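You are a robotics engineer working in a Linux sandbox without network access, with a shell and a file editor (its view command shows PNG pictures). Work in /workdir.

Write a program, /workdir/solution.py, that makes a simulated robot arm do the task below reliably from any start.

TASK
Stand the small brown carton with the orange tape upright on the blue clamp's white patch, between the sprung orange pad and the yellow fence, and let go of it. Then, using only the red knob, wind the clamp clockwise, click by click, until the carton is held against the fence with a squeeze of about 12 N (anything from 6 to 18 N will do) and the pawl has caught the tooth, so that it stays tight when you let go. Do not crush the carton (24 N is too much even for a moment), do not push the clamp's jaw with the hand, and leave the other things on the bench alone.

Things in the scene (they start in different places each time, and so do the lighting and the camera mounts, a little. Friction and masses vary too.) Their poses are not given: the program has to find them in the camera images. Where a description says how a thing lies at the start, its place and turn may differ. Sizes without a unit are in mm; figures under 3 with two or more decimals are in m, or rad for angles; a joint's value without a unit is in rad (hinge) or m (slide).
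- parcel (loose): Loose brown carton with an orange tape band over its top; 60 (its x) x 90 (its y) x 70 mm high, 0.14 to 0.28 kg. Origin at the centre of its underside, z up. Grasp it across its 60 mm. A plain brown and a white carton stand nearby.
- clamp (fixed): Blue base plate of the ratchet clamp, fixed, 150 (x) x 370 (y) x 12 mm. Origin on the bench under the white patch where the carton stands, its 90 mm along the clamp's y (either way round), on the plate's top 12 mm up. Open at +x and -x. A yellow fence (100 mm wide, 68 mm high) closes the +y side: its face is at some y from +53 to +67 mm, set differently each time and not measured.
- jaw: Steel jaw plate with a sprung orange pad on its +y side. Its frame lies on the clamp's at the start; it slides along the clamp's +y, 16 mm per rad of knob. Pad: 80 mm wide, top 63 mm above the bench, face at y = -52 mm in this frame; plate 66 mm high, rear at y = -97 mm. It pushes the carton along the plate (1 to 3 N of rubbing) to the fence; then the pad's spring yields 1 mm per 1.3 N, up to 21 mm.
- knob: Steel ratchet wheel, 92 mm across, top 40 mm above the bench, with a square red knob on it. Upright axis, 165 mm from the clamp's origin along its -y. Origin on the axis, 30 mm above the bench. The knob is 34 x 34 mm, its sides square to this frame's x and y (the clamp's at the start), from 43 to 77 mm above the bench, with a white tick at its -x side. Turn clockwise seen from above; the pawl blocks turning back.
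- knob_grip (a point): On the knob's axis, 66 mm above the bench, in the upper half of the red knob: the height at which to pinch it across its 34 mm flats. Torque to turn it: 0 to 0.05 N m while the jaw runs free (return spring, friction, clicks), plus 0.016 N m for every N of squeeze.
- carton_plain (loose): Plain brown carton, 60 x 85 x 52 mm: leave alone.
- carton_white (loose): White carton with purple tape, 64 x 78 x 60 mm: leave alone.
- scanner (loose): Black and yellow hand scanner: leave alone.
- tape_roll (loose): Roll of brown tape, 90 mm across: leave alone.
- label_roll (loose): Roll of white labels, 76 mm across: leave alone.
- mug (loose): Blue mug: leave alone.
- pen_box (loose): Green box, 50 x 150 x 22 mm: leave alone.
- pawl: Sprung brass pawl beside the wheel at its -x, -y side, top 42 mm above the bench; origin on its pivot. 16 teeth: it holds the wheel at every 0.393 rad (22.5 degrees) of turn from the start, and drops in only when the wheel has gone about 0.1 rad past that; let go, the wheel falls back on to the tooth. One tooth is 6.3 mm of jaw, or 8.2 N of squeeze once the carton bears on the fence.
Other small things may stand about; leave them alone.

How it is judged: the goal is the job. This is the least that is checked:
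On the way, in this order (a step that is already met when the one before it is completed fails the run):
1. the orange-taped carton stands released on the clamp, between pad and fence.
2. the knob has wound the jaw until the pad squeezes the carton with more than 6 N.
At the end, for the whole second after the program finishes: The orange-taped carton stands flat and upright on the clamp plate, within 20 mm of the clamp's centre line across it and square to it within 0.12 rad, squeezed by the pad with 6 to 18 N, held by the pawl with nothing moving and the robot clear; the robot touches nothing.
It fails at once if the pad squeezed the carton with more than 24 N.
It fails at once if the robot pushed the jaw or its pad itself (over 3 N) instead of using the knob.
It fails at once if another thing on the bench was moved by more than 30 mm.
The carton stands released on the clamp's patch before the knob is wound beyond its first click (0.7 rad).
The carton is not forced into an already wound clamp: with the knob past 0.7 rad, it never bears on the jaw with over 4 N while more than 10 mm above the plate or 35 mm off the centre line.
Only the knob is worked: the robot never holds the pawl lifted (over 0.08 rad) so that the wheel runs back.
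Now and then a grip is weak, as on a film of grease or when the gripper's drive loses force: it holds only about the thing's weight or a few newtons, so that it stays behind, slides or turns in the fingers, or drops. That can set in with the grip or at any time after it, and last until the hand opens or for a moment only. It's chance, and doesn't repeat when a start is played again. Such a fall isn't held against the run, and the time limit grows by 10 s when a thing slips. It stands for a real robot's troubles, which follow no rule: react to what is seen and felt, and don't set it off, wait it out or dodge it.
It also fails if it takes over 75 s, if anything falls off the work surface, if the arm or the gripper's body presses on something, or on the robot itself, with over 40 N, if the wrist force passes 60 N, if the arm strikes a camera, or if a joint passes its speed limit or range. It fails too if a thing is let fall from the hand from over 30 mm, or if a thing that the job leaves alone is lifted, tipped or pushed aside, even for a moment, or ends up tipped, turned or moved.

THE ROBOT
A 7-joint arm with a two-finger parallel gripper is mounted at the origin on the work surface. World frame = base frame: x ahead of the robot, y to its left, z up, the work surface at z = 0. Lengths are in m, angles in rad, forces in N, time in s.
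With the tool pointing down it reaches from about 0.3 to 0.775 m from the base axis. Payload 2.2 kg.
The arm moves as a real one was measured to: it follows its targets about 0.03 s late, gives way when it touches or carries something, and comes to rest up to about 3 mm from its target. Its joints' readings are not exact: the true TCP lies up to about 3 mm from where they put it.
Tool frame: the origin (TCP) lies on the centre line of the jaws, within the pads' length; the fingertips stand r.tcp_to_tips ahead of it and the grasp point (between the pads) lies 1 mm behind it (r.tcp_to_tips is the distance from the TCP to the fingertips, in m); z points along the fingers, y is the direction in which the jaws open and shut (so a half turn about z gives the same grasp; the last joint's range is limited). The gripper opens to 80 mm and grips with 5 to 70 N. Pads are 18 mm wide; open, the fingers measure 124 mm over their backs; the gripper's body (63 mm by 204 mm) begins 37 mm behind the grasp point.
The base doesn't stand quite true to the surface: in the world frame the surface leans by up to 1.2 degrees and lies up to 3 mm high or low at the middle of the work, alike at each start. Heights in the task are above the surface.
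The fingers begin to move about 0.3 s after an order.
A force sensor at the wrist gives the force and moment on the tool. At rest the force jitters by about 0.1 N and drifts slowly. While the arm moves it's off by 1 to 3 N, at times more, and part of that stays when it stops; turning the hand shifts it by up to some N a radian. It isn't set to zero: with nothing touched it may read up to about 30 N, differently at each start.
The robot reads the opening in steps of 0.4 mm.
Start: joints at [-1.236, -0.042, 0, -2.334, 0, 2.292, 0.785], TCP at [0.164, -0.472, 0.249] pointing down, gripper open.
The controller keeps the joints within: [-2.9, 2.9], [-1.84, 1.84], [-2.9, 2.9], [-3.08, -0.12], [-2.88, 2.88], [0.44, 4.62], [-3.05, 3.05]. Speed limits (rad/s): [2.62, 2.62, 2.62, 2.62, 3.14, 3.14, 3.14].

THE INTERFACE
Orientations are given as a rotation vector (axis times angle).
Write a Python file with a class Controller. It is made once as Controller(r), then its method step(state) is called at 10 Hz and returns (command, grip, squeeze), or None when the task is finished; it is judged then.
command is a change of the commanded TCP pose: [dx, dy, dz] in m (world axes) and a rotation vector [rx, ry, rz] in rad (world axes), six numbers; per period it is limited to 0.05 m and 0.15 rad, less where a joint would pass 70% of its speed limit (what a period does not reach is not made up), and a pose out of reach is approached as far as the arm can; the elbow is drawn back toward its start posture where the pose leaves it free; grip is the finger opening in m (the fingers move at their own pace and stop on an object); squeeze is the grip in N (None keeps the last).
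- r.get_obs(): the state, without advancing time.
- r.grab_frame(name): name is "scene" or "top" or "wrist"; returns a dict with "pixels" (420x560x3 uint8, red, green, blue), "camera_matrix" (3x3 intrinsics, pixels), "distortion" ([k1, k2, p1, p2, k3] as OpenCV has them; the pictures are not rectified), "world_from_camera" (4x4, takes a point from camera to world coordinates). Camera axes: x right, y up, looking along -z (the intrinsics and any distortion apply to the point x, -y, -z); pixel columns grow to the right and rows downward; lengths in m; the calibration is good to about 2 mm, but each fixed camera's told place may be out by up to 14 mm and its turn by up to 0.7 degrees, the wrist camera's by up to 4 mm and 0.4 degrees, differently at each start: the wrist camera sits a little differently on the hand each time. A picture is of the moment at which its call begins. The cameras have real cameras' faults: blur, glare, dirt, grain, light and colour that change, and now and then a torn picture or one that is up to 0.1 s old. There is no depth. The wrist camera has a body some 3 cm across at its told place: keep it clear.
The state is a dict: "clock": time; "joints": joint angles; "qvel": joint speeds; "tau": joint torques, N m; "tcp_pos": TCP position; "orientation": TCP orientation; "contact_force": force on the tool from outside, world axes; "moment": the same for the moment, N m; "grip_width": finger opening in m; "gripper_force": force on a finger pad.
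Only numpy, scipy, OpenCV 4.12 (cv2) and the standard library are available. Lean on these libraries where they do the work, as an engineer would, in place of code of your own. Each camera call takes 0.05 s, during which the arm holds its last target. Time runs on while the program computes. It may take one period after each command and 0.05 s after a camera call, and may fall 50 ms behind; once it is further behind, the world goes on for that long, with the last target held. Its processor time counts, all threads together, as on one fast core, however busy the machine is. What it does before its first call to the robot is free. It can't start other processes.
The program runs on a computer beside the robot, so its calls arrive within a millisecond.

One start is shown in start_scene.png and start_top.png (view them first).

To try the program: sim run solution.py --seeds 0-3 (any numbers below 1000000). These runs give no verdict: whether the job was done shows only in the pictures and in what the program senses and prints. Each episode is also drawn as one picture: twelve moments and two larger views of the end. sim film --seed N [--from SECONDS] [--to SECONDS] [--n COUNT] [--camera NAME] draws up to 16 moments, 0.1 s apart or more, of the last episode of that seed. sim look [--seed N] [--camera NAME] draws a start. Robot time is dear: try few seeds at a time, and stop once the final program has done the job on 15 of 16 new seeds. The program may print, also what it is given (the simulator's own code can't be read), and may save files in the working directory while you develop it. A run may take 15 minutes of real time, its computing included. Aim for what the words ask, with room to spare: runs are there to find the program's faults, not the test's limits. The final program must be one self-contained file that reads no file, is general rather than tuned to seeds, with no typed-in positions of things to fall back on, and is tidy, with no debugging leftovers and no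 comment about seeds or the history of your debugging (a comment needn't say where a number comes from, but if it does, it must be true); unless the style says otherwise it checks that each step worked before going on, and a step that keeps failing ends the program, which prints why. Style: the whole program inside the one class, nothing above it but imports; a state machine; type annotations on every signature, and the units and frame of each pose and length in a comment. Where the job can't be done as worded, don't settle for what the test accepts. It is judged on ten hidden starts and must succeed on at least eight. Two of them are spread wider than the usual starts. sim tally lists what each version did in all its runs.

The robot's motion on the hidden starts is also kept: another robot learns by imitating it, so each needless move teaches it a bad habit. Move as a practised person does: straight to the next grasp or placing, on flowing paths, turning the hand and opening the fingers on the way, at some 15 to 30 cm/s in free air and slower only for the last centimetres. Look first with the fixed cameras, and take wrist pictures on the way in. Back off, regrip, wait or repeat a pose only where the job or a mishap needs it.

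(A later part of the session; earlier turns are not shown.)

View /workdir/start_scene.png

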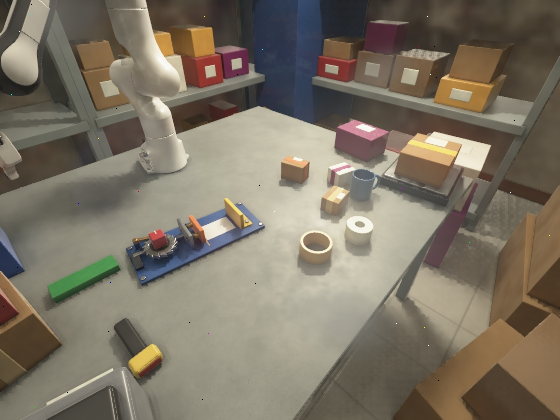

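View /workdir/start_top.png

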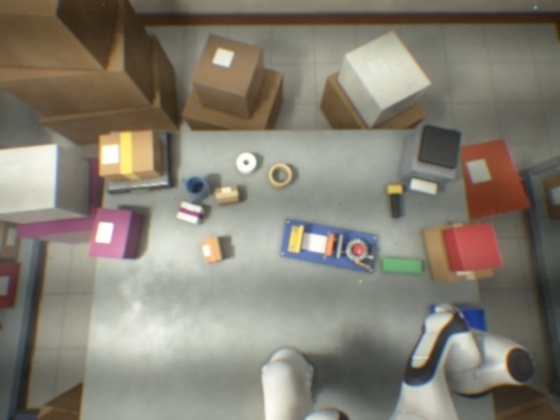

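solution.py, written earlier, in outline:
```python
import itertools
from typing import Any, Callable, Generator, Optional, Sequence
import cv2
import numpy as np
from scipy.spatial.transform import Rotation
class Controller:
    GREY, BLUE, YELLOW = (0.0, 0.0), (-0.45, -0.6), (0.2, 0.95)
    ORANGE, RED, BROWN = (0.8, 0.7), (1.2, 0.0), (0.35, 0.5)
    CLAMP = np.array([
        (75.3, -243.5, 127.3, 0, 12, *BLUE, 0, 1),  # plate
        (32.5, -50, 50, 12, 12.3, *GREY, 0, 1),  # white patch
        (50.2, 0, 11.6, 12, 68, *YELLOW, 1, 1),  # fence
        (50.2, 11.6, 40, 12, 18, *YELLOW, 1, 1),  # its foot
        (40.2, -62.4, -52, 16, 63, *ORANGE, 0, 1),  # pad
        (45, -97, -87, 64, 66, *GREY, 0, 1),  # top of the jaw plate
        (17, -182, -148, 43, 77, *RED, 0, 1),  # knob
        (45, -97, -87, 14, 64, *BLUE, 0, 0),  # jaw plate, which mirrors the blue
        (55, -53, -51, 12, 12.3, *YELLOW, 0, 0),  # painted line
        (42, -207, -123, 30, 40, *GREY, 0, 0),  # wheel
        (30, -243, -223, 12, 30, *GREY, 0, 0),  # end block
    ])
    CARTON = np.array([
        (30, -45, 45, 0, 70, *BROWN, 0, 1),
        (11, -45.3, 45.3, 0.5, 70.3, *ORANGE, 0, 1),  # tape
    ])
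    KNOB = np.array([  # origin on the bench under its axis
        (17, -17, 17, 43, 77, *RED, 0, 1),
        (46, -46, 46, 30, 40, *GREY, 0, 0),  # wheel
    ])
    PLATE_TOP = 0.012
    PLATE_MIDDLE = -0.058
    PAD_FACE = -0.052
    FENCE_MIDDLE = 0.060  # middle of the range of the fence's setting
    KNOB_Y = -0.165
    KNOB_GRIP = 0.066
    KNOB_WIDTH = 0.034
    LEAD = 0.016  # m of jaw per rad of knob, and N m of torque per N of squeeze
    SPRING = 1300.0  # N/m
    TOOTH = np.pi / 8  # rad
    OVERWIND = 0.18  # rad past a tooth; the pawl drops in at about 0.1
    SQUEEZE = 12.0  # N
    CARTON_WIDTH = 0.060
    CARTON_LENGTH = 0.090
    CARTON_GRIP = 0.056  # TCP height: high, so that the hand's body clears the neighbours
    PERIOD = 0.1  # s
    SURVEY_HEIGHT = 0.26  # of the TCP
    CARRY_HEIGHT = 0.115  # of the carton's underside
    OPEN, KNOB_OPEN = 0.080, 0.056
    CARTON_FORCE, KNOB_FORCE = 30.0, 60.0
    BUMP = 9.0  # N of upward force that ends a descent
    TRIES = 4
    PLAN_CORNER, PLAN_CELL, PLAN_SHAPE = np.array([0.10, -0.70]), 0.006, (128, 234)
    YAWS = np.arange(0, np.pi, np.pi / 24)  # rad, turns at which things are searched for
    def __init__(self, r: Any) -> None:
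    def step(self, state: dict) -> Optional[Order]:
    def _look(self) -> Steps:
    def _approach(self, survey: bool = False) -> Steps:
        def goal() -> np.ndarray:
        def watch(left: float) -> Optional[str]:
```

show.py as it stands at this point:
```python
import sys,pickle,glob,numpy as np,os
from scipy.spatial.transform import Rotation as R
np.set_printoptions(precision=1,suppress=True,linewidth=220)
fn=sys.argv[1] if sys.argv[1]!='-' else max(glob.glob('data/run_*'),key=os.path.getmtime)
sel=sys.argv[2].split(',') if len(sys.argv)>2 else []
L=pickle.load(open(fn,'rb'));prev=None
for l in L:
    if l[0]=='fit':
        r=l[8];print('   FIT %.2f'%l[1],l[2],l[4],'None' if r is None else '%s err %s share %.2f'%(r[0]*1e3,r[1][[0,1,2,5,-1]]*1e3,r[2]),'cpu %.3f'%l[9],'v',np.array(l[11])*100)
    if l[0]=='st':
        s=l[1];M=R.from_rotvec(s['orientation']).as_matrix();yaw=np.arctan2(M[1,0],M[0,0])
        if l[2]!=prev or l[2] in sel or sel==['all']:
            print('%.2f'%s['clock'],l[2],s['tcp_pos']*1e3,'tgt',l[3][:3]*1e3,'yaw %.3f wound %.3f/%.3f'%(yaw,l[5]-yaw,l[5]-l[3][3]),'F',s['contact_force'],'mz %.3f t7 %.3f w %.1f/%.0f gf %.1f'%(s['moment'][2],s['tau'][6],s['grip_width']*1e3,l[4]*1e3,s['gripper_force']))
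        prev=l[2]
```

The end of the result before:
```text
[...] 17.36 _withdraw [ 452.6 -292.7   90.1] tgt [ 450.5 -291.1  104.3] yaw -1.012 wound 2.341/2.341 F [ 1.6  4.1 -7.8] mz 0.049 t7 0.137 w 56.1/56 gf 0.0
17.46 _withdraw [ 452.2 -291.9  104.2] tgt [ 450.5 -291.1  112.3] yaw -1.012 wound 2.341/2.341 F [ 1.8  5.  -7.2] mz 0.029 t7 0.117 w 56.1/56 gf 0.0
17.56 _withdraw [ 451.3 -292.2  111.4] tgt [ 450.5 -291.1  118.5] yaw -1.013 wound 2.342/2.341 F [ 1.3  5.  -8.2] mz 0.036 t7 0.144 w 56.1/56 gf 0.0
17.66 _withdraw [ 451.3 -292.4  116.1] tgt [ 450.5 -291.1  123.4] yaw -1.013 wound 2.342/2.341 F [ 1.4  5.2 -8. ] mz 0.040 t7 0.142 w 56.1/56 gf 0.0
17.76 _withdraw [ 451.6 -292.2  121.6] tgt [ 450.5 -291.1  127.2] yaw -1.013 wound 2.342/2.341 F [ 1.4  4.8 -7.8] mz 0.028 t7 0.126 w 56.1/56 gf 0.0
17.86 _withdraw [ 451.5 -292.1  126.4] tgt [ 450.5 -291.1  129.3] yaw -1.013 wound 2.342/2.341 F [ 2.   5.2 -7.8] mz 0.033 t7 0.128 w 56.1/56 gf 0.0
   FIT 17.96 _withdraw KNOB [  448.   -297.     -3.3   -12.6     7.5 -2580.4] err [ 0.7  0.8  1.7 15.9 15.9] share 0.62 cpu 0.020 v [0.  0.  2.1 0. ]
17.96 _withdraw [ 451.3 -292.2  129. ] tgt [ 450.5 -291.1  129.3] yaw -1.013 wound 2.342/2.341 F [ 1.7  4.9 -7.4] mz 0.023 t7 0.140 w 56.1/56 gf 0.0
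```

View /workdir/pics/film_18_0.png

```bash
cd /workdir; cat > fits.py <<'E'
import sys,pickle,glob,os,cv2,numpy as np
from solution import Controller
c=Controller(None)
fn=sys.argv[1] if sys.argv[1]!='-' else max(glob.glob('data/run_*'),key=os.path.getmtime)
L=[l for l in pickle.load(open(fn,'rb')) if l[0]=='fit' and l[2]!='_look'];ims={}
for l in L:
    f=l[3];im=ims.setdefault(l[1],f['pixels'][...,::-1].copy());m=getattr(c,l[4])
    r=l[8];p=l[5] if r is None else r[0]
    for u in c._outline(dict(f),(m,p),l[7])[0]:cv2.circle(im,tuple(np.rint(u).astype(int).tolist()),1,(0,255,0) if l[4]=='CLAMP' else (255,255,0),-1)
    cv2.putText(im,'%.1f %s %s'%(l[1],l[4],r and round(r[2],2)),(5,20+20*(l[4]=='CLAMP')),0,.6,(0,0,255),2)
ims=list(ims.values());a=int(sys.argv[2]) if len(sys.argv)>2 else 0;ims=ims[a:a+12];ims+=[ims[0]*0]*(-len(ims)%3)
cv2.imwrite('z.png',np.vstack([np.hstack(ims[i:i+3]) for i in range(0,len(ims),3)]))
E
python3 fits.py - 1
```

View /workdir/z.png

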